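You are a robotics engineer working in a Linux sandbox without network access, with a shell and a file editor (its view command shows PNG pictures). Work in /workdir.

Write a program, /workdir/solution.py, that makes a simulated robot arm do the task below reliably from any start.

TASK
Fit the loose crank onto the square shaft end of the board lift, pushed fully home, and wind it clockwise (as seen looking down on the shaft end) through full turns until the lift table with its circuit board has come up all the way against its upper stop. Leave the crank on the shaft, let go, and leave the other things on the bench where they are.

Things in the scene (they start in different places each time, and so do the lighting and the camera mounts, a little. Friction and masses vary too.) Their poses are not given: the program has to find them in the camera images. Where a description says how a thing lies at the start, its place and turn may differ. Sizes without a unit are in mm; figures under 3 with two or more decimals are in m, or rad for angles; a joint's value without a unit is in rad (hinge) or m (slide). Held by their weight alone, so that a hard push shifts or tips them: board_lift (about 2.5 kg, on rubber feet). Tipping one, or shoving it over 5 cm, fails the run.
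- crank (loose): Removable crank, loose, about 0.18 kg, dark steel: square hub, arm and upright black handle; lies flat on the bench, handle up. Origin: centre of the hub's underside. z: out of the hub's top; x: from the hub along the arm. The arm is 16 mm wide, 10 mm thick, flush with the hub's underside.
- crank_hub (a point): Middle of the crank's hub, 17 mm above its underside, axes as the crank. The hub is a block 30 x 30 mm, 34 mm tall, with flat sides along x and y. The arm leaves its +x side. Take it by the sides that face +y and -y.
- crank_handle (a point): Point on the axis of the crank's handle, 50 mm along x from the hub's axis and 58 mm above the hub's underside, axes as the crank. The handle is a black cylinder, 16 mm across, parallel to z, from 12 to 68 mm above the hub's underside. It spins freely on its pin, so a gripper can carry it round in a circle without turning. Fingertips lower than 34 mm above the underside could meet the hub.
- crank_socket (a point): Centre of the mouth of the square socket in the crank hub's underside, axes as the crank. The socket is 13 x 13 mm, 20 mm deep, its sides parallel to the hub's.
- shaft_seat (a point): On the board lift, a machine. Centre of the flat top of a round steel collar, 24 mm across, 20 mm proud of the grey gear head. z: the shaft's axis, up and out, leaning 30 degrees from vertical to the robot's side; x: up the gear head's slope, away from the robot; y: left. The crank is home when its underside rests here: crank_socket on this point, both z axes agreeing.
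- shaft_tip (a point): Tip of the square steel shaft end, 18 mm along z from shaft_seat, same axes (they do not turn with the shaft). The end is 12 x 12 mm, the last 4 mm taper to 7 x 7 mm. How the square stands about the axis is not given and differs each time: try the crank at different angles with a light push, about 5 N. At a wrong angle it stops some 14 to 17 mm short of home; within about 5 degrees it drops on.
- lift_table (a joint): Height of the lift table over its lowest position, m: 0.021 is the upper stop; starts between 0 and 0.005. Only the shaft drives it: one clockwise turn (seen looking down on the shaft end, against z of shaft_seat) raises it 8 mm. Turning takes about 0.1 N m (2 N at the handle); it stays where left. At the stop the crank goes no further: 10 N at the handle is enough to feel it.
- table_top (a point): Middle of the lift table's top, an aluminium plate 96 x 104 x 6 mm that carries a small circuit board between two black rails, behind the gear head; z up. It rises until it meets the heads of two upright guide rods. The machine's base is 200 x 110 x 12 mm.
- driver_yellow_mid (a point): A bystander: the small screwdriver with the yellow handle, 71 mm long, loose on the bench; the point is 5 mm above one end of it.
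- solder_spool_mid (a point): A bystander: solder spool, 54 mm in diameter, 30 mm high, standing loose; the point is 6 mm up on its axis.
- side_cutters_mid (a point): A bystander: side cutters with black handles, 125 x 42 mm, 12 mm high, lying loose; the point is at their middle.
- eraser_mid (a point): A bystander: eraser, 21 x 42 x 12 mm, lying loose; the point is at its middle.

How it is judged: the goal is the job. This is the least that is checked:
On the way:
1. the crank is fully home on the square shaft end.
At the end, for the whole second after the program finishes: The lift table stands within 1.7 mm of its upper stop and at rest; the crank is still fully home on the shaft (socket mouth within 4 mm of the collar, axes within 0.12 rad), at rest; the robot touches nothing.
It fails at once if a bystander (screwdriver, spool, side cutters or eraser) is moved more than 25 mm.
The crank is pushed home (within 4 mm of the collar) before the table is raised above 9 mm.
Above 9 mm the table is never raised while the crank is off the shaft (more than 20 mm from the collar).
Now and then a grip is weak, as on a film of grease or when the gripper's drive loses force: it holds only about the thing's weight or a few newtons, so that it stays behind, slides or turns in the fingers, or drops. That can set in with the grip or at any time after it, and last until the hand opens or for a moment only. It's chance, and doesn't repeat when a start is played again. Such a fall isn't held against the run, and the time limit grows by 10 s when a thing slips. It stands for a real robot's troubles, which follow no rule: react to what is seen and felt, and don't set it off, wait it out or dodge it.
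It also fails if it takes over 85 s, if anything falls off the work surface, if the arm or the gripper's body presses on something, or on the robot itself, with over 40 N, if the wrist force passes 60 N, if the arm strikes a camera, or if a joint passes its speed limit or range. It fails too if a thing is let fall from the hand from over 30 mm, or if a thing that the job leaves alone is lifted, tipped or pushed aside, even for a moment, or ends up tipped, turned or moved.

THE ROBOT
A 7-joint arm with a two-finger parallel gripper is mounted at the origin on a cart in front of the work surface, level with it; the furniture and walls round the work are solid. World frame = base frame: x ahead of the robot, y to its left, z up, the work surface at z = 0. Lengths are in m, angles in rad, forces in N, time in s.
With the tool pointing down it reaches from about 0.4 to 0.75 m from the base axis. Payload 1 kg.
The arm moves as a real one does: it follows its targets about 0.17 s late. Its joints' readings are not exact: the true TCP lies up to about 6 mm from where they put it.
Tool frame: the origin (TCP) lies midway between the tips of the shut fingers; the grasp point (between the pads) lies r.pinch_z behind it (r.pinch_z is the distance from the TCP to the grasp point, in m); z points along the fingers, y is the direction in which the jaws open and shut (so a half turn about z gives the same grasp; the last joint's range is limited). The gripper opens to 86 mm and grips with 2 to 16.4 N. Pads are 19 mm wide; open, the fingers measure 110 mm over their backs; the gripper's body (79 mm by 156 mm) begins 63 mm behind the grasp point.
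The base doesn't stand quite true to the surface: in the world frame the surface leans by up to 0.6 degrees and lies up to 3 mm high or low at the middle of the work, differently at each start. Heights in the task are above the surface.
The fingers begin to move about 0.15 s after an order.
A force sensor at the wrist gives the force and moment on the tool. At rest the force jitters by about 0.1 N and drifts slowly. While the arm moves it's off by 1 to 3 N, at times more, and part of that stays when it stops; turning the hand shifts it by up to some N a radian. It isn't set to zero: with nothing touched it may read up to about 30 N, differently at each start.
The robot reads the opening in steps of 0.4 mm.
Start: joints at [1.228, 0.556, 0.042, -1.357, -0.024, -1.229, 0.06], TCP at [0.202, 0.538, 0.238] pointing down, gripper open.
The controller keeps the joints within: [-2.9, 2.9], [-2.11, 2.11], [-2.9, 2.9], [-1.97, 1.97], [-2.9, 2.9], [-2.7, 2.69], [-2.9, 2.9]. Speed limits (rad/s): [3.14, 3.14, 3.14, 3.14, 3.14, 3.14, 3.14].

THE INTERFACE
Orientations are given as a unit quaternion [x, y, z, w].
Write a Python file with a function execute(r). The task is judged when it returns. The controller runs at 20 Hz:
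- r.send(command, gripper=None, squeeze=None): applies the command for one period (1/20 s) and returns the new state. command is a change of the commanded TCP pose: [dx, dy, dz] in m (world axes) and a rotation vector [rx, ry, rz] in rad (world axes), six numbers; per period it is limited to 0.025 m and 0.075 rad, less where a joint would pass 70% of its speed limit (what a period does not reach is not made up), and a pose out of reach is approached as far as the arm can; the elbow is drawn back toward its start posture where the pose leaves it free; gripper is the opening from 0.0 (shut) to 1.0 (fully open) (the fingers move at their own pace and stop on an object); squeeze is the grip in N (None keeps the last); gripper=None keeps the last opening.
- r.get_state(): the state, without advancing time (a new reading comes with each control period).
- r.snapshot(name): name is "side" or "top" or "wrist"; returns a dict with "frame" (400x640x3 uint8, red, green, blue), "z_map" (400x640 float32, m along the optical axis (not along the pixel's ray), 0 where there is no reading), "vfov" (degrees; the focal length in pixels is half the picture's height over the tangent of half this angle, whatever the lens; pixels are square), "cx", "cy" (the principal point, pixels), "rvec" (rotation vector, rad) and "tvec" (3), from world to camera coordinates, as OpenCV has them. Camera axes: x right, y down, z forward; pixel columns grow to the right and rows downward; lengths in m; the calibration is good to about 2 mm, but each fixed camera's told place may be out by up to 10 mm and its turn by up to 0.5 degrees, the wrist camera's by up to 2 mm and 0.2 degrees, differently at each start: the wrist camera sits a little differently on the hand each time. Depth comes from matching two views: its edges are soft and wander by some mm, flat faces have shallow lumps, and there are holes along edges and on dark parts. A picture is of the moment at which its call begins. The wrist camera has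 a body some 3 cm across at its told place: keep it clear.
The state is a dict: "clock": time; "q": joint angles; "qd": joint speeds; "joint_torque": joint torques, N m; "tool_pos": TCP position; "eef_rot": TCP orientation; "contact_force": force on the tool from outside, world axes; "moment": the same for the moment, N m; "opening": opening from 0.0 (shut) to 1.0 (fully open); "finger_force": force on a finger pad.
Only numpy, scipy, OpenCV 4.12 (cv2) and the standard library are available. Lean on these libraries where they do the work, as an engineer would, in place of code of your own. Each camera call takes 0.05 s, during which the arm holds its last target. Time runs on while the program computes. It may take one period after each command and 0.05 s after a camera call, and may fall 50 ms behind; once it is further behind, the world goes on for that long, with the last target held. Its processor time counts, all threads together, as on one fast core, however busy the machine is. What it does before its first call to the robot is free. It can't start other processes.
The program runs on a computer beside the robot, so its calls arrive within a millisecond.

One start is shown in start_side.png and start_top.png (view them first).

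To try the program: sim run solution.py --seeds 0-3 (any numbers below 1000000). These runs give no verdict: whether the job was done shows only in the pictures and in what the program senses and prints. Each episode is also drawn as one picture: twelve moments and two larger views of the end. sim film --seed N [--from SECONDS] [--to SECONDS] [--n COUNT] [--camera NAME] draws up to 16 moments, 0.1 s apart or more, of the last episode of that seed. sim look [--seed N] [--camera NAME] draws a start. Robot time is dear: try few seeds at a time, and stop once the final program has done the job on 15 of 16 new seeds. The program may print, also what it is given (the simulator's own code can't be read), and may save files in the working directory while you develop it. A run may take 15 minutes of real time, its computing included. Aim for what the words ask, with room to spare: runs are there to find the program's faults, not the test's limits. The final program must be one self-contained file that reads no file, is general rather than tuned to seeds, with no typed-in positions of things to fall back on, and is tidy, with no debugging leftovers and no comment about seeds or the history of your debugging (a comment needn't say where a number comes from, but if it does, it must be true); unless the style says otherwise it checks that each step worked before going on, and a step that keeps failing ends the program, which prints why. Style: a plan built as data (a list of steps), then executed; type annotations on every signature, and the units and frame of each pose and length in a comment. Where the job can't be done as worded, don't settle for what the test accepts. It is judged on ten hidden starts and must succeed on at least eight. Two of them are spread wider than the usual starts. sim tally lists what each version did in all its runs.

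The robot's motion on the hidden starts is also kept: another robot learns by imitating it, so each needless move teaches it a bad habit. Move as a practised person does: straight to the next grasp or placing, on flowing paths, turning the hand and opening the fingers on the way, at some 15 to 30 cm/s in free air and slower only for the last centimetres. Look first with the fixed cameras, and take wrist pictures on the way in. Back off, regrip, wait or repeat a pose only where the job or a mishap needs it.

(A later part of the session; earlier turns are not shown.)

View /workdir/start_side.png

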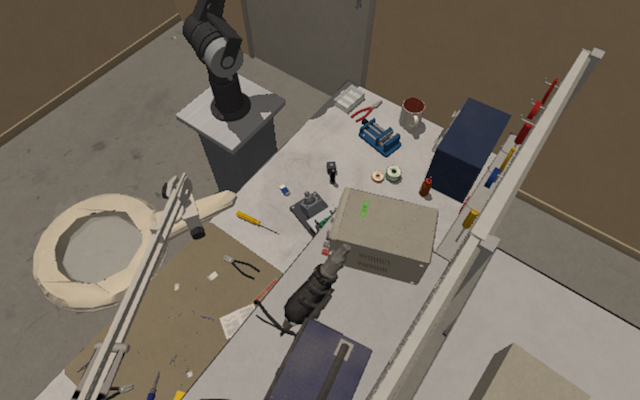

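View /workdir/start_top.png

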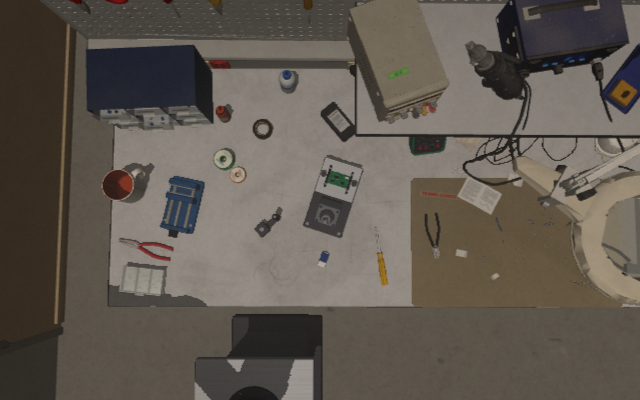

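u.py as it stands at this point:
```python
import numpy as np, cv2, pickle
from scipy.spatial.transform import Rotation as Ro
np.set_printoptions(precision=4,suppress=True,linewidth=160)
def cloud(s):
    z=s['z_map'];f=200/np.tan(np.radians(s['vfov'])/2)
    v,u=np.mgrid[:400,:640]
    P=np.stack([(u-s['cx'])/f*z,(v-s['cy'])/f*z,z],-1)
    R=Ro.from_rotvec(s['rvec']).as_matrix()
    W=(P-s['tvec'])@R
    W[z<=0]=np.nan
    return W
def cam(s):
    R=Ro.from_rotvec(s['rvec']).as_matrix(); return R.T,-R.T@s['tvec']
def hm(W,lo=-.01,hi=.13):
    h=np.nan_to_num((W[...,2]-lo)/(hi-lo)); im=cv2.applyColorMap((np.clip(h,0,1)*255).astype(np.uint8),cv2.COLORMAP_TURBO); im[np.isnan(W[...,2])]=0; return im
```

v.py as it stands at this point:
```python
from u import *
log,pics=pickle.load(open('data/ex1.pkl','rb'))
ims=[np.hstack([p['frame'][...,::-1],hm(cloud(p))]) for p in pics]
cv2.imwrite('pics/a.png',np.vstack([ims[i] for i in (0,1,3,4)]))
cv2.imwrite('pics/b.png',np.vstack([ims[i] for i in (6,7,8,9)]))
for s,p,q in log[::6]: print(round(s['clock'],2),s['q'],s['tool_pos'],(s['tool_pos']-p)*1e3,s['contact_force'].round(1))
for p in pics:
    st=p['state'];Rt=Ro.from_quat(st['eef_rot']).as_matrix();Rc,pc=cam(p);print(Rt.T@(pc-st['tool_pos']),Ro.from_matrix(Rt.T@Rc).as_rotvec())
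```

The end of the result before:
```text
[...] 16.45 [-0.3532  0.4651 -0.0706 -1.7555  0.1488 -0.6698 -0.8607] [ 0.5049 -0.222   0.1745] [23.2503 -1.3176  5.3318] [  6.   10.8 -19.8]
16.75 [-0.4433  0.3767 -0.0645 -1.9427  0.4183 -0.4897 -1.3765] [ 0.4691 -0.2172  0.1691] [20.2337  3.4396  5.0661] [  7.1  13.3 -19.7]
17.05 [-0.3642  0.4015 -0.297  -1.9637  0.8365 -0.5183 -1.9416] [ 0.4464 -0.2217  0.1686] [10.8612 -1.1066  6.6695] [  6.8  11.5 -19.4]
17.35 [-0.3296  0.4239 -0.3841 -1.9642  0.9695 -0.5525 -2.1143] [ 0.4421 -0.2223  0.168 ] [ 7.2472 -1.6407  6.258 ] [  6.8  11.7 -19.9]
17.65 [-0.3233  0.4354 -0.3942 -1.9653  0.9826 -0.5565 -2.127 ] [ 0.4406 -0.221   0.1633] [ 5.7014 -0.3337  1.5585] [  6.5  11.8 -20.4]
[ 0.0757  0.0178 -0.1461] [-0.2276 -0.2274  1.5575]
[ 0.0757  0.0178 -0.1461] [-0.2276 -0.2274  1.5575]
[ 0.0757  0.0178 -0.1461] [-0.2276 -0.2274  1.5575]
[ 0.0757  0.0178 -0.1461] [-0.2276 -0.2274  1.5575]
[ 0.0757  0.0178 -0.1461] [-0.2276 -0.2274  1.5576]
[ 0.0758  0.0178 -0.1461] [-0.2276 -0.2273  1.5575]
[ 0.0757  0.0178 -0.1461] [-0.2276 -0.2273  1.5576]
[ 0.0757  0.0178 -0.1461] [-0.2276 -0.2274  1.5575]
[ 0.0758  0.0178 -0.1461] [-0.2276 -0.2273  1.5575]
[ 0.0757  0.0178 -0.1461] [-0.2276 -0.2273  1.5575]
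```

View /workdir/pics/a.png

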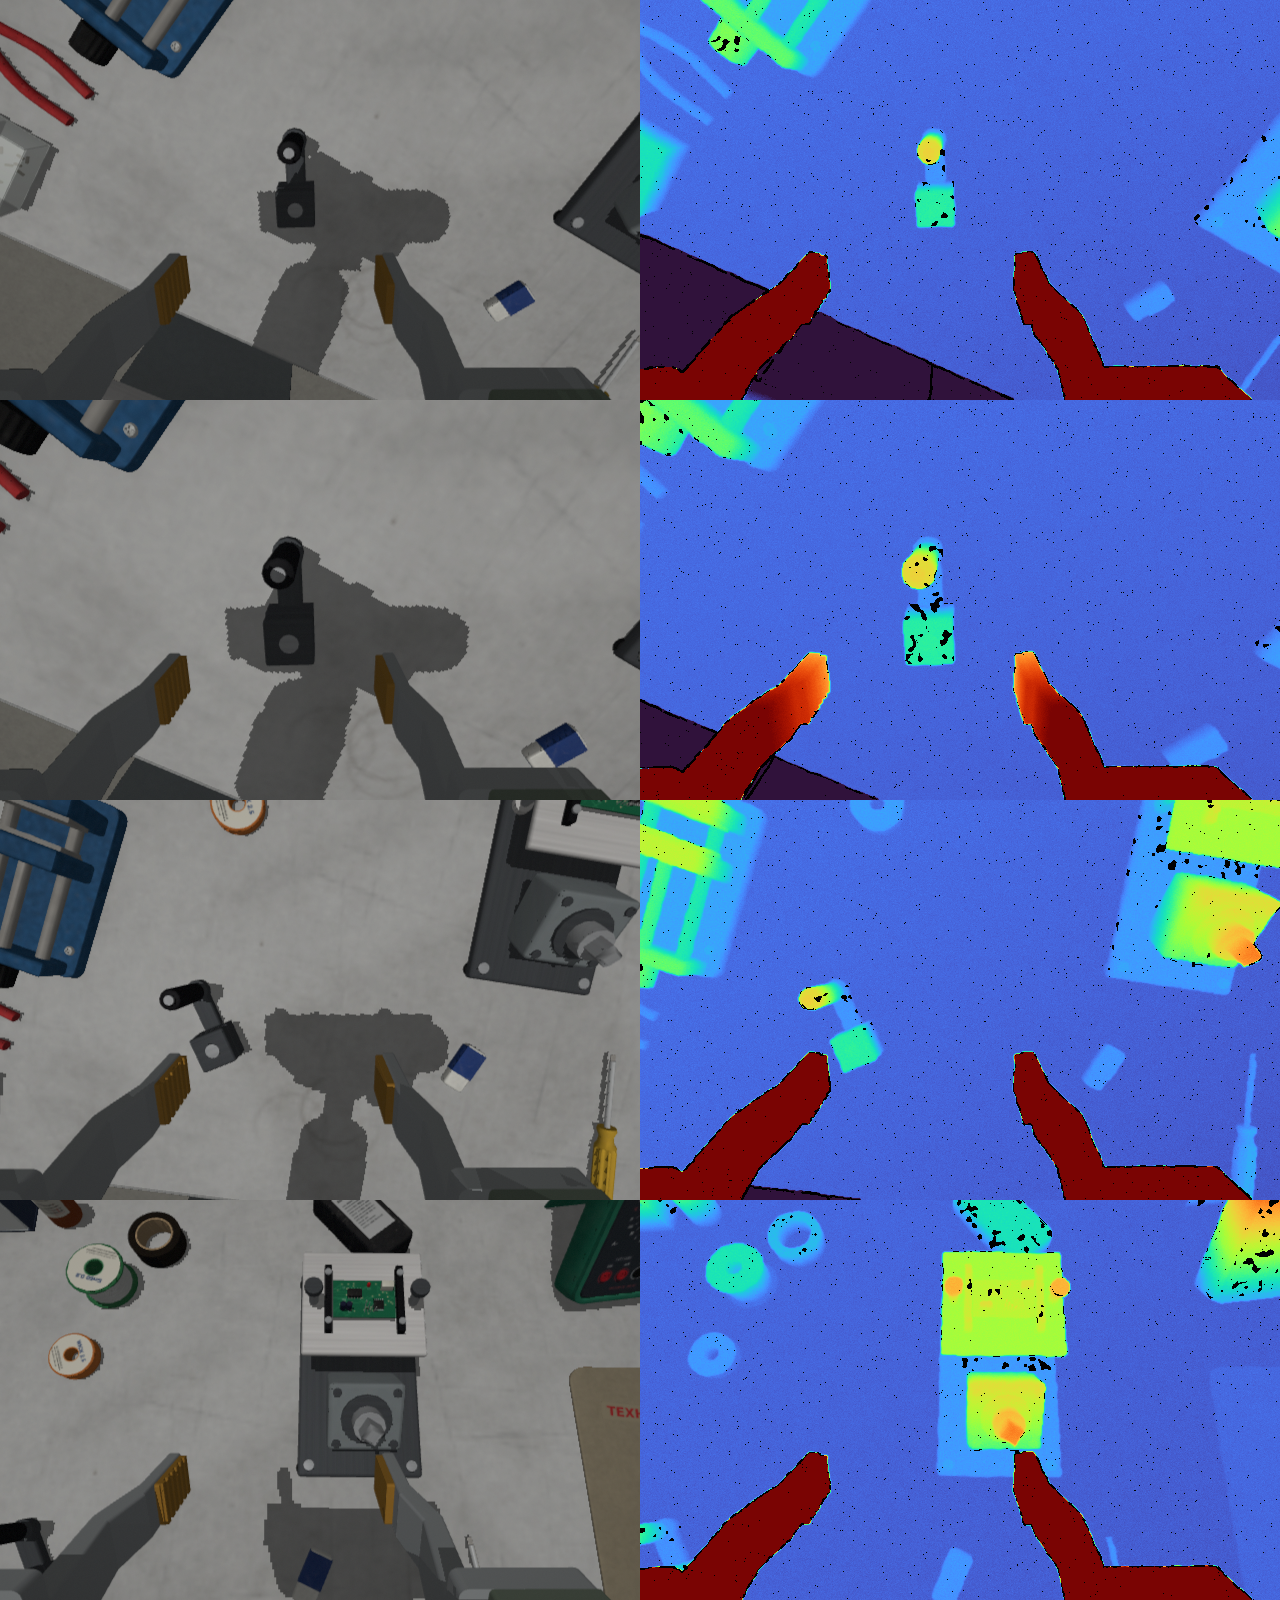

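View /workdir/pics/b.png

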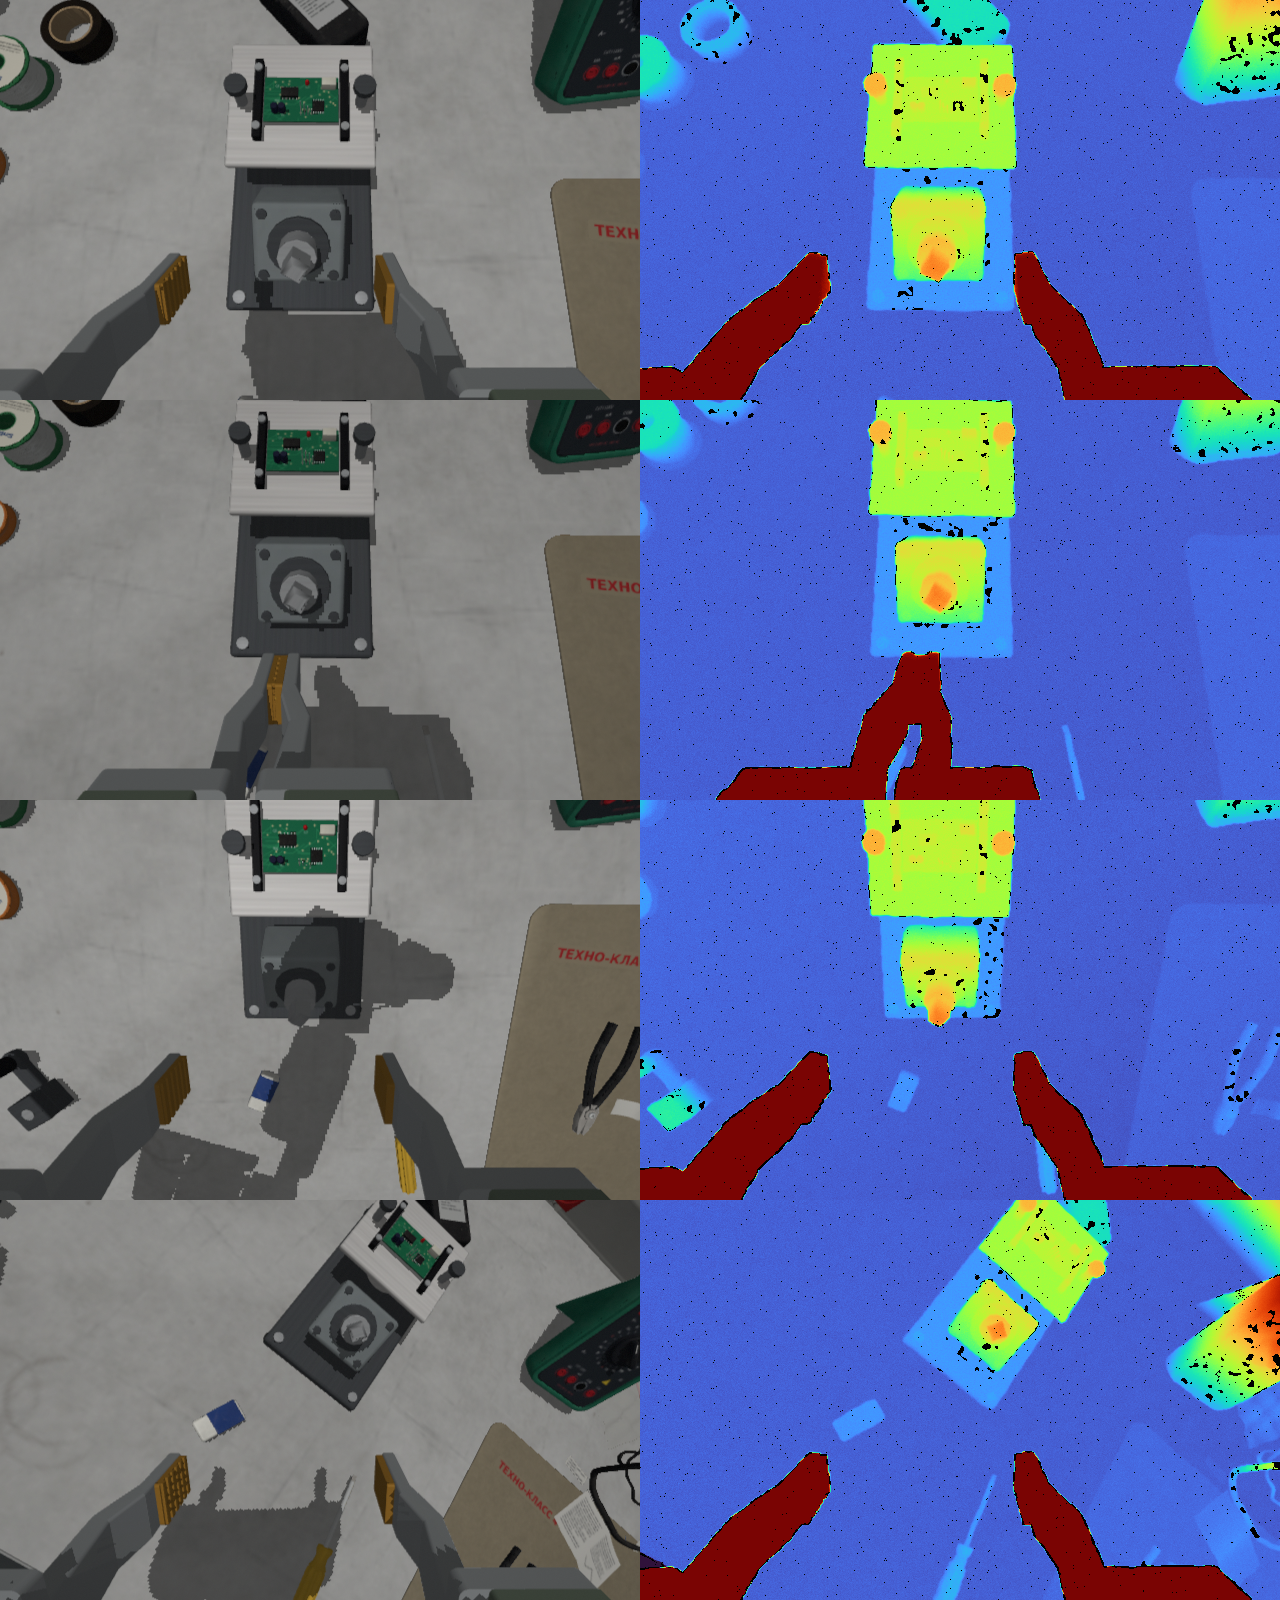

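```bash
cd /workdir; cat > kin.py <<'E'
from u import *
from scipy.optimize import least_squares
log,pics=pickle.load(open('data/ex1.pkl','rb'))
Q=np.array([s['q'] for s,_,_ in log]);P=np.array([s['tool_pos'] for s,_,_ in log]);RR=Ro.from_quat([s['eef_rot'] for s,_,_ in log])
def fk(Q,x,sg):
    R=Ro.identity(len(Q));p=np.zeros((len(Q),3))
    off=[[0,0,0],[x[4],0,x[0]],[0,0,0],[x[5],0,x[1]],[x[6],0,0],[x[7],0,x[2]],[x[8],0,0]]
    for i,a in enumerate('zyzyzyz'):
        p=p+R.apply(off[i]);R=R*Ro.from_euler(a,sg[i]*Q[:,i])
    return p+R.apply([0,0,x[3]]),R*Ro.from_euler('z',x[9])
import itertools
best=[]
for s3,s5,s7 in itertools.product((1,-1),repeat=3):
  for a in (0,3.14):
    sg=[1,1,s3,-1,s5,-1,s7]
    def res(x):
        p,R=fk(Q[::4],x,sg);return np.r_[(p-P[::4]).ravel(),(R*RR[::4].inv()).as_rotvec().ravel()*.3]
    o=least_squares(res,[.3,.4,.4,.3,0,0,0,0,0,a]);best.append((o.cost,sg,o.x,np.abs(o.fun).max()))
best.sort(key=lambda b:b[0]);print(best[0])
# lag
C=np.array([p for _,p,_ in log]);
for i in range(190,222): print(i,(C[i]*1e3).round(1),(P[i]*1e3).round(1))
print([round(s['opening'],2) for s,_,_ in log[234:280]])
E
python3 kin.py
cat > v.py <<'E'
from u import *
log,pics=pickle.load(open('data/ex1.pkl','rb'))
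from scipy.optimize import least_squares
ims=[]
for i in (4,6,7):
    p=pics[i];W=cloud(p);P=W.reshape(-1,3);C=p['frame'].reshape(-1,3)
    m=(abs(P[:,0]-.64)<.12)&(abs(P[:,1]+.22)<.07)&(P[:,2]<.11);P=P[m];C=C[m]
    im=np.zeros((560,1920,3),np.uint8)+60
    k=abs(P[:,1]+.2215)<.07
    col=cv2.applyColorMap((np.clip(abs(P[:,1]+.2215)/.06,0,1)*255).astype(np.uint8)[:,None],cv2.COLORMAP_TURBO)[:,0]
    o=np.argsort(-abs(P[:,1]+.2215))
    im[(500-P[o,2]*4000).astype(int),((P[o,0]-.52)*4000).astype(int)]=col[o]
    for dx in (0,1):
      for dy in (0,1): im[np.clip((280-(P[:,1]+.22)*4000).astype(int)+dy,0,559),np.clip(((P[:,0]-.52)*4000).astype(int)+960+dx,0,1919)]=C[:,::-1]
    im[20::40,::4]=255;im[::4,::40]=255
    ims.append(im)
cv2.imwrite('pics/a.png',np.vstack(ims))
ims=[]
for i,(u,v) in ((3,(595,145)),(4,(368,222)),(6,(297,258)),(7,(298,192))):
    p=pics[i];W=cloud(p);h=W@[-.5,0,.866];h0=np.nanmax(h[v-20:v+20,u-20:u+20])
    W2=W.copy();W2[...,2]=h-h0
    ims.append(cv2.resize(np.vstack([np.clip(p['frame'][v-40:v+40,u-40:u+40,::-1]*1.5,0,255).astype(np.uint8),hm(W2,-.045,0)[v-40:v+40,u-40:u+40]]),None,fx=6,fy=6,interpolation=0))
cv2.imwrite('pics/b.png',np.hstack(ims))
E
python3 v.py
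```

View /workdir/pics/a.png

View /workdir/pics/b.png

View /workdir/pics/film_7_0.png

```text
(np.float64(0.00927920725732935), [1, 1, 1, -1, 1, -1, 1], array([ 0.3848,  0.464 ,  0.3965,  0.33  , -0.0069,  0.0376,  0.1355, -0.0858,  0.06  ,  3.1416]), np.float64(0.03801261277622203))
190 [ 534.9 -211.6  161.8] [ 535.4 -196.2  163.7]
191 [ 534.9 -215.5  161.8] [ 535.3 -201.7  163.2]
192 [ 534.9 -218.2  161.8] [ 535.3 -206.9  162.8]
193 [ 534.9 -219.8  161.8] [ 535.4 -211.5  162.5]
194 [ 534.9 -220.5  161.8] [ 535.4 -215.1  162.2]
195 [ 534.9 -220.6  161.8] [ 535.4 -217.7  162.1]
196 [ 534.9 -220.6  161.8] [ 535.5 -219.3  162. ]
197 [ 534.9 -220.6  161.8] [ 535.6 -220.   161.9]
198 [ 534.9 -220.6  161.8] [ 535.7 -220.2  161.9]
199 [ 534.9 -220.6  161.8] [ 535.9 -220.3  162. ]
200 [ 534.9 -220.6  161.8] [ 535.9 -220.4  162. ]
201 [ 534.9 -220.6  161.8] [ 536.  -220.5  162. ]
202 [ 534.9 -220.6  161.8] [ 536.  -220.5  162. ]
203 [ 534.9 -220.6  161.8] [ 536.  -220.6  162. ]
204 [ 534.9 -220.6  161.8] [ 536.1 -220.6  162.1]
205 [ 534.9 -220.6  161.8] [ 536.  -220.7  162. ]
206 [ 535.  -220.6  161.7] [ 536.  -220.8  162. ]
207 [ 535.3 -220.6  161.1] [ 536.  -220.8  162. ]
208 [ 536.1 -220.6  159.7] [ 536.  -220.9  161.9]
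209 [ 537.5 -220.6  157.3] [ 536.1 -220.9  161.6]
210 [ 539.4 -220.6  154. ] [ 536.5 -220.5  160.6]
211 [ 541.8 -220.6  149.9] [ 537.7 -220.4  159. ]
212 [ 544.5 -220.6  145.2] [ 539.3 -220.5  156.7]
213 [ 547.4 -220.6  140.1] [ 541.2 -220.8  153.5]
214 [ 550.3 -220.6  135.1] [ 543.4 -220.9  149.5]
215 [ 553.  -220.6  130.4] [ 545.8 -220.8  145. ]
216 [ 555.4 -220.6  126.3] [ 548.4 -220.7  140.1]
217 [ 557.3 -220.6  123. ] [ 551.  -220.7  135.3]
218 [ 558.7 -220.6  120.6] [ 553.3 -220.7  130.9]
219 [ 559.5 -220.6  119.2] [ 555.4 -220.7  127. ]
220 [ 559.8 -220.6  118.6] [ 557.1 -220.7  123.8]
221 [ 559.9 -220.6  118.5] [ 558.4 -220.7  121.6]
[1.0, 0.95, 0.87, 0.77, 0.67, 0.56, 0.45, 0.35, 0.24, 0.13, 0.05, 0.02, 0.0, 0.0, 0.0, 0.0, 0.0, 0.0, 0.0, 0.0, 0.0, 0.0, 0.0, 0.0, 0.0, 0.0, 0.0, 0.05, 0.14, 0.24, 0.34, 0.44, 0.55, 0.66, 0.76, 0.87, 0.95, 0.98, 0.99, 1.0, 1.0, 1.0, 1.0, 1.0, 1.0, 1.0]
```

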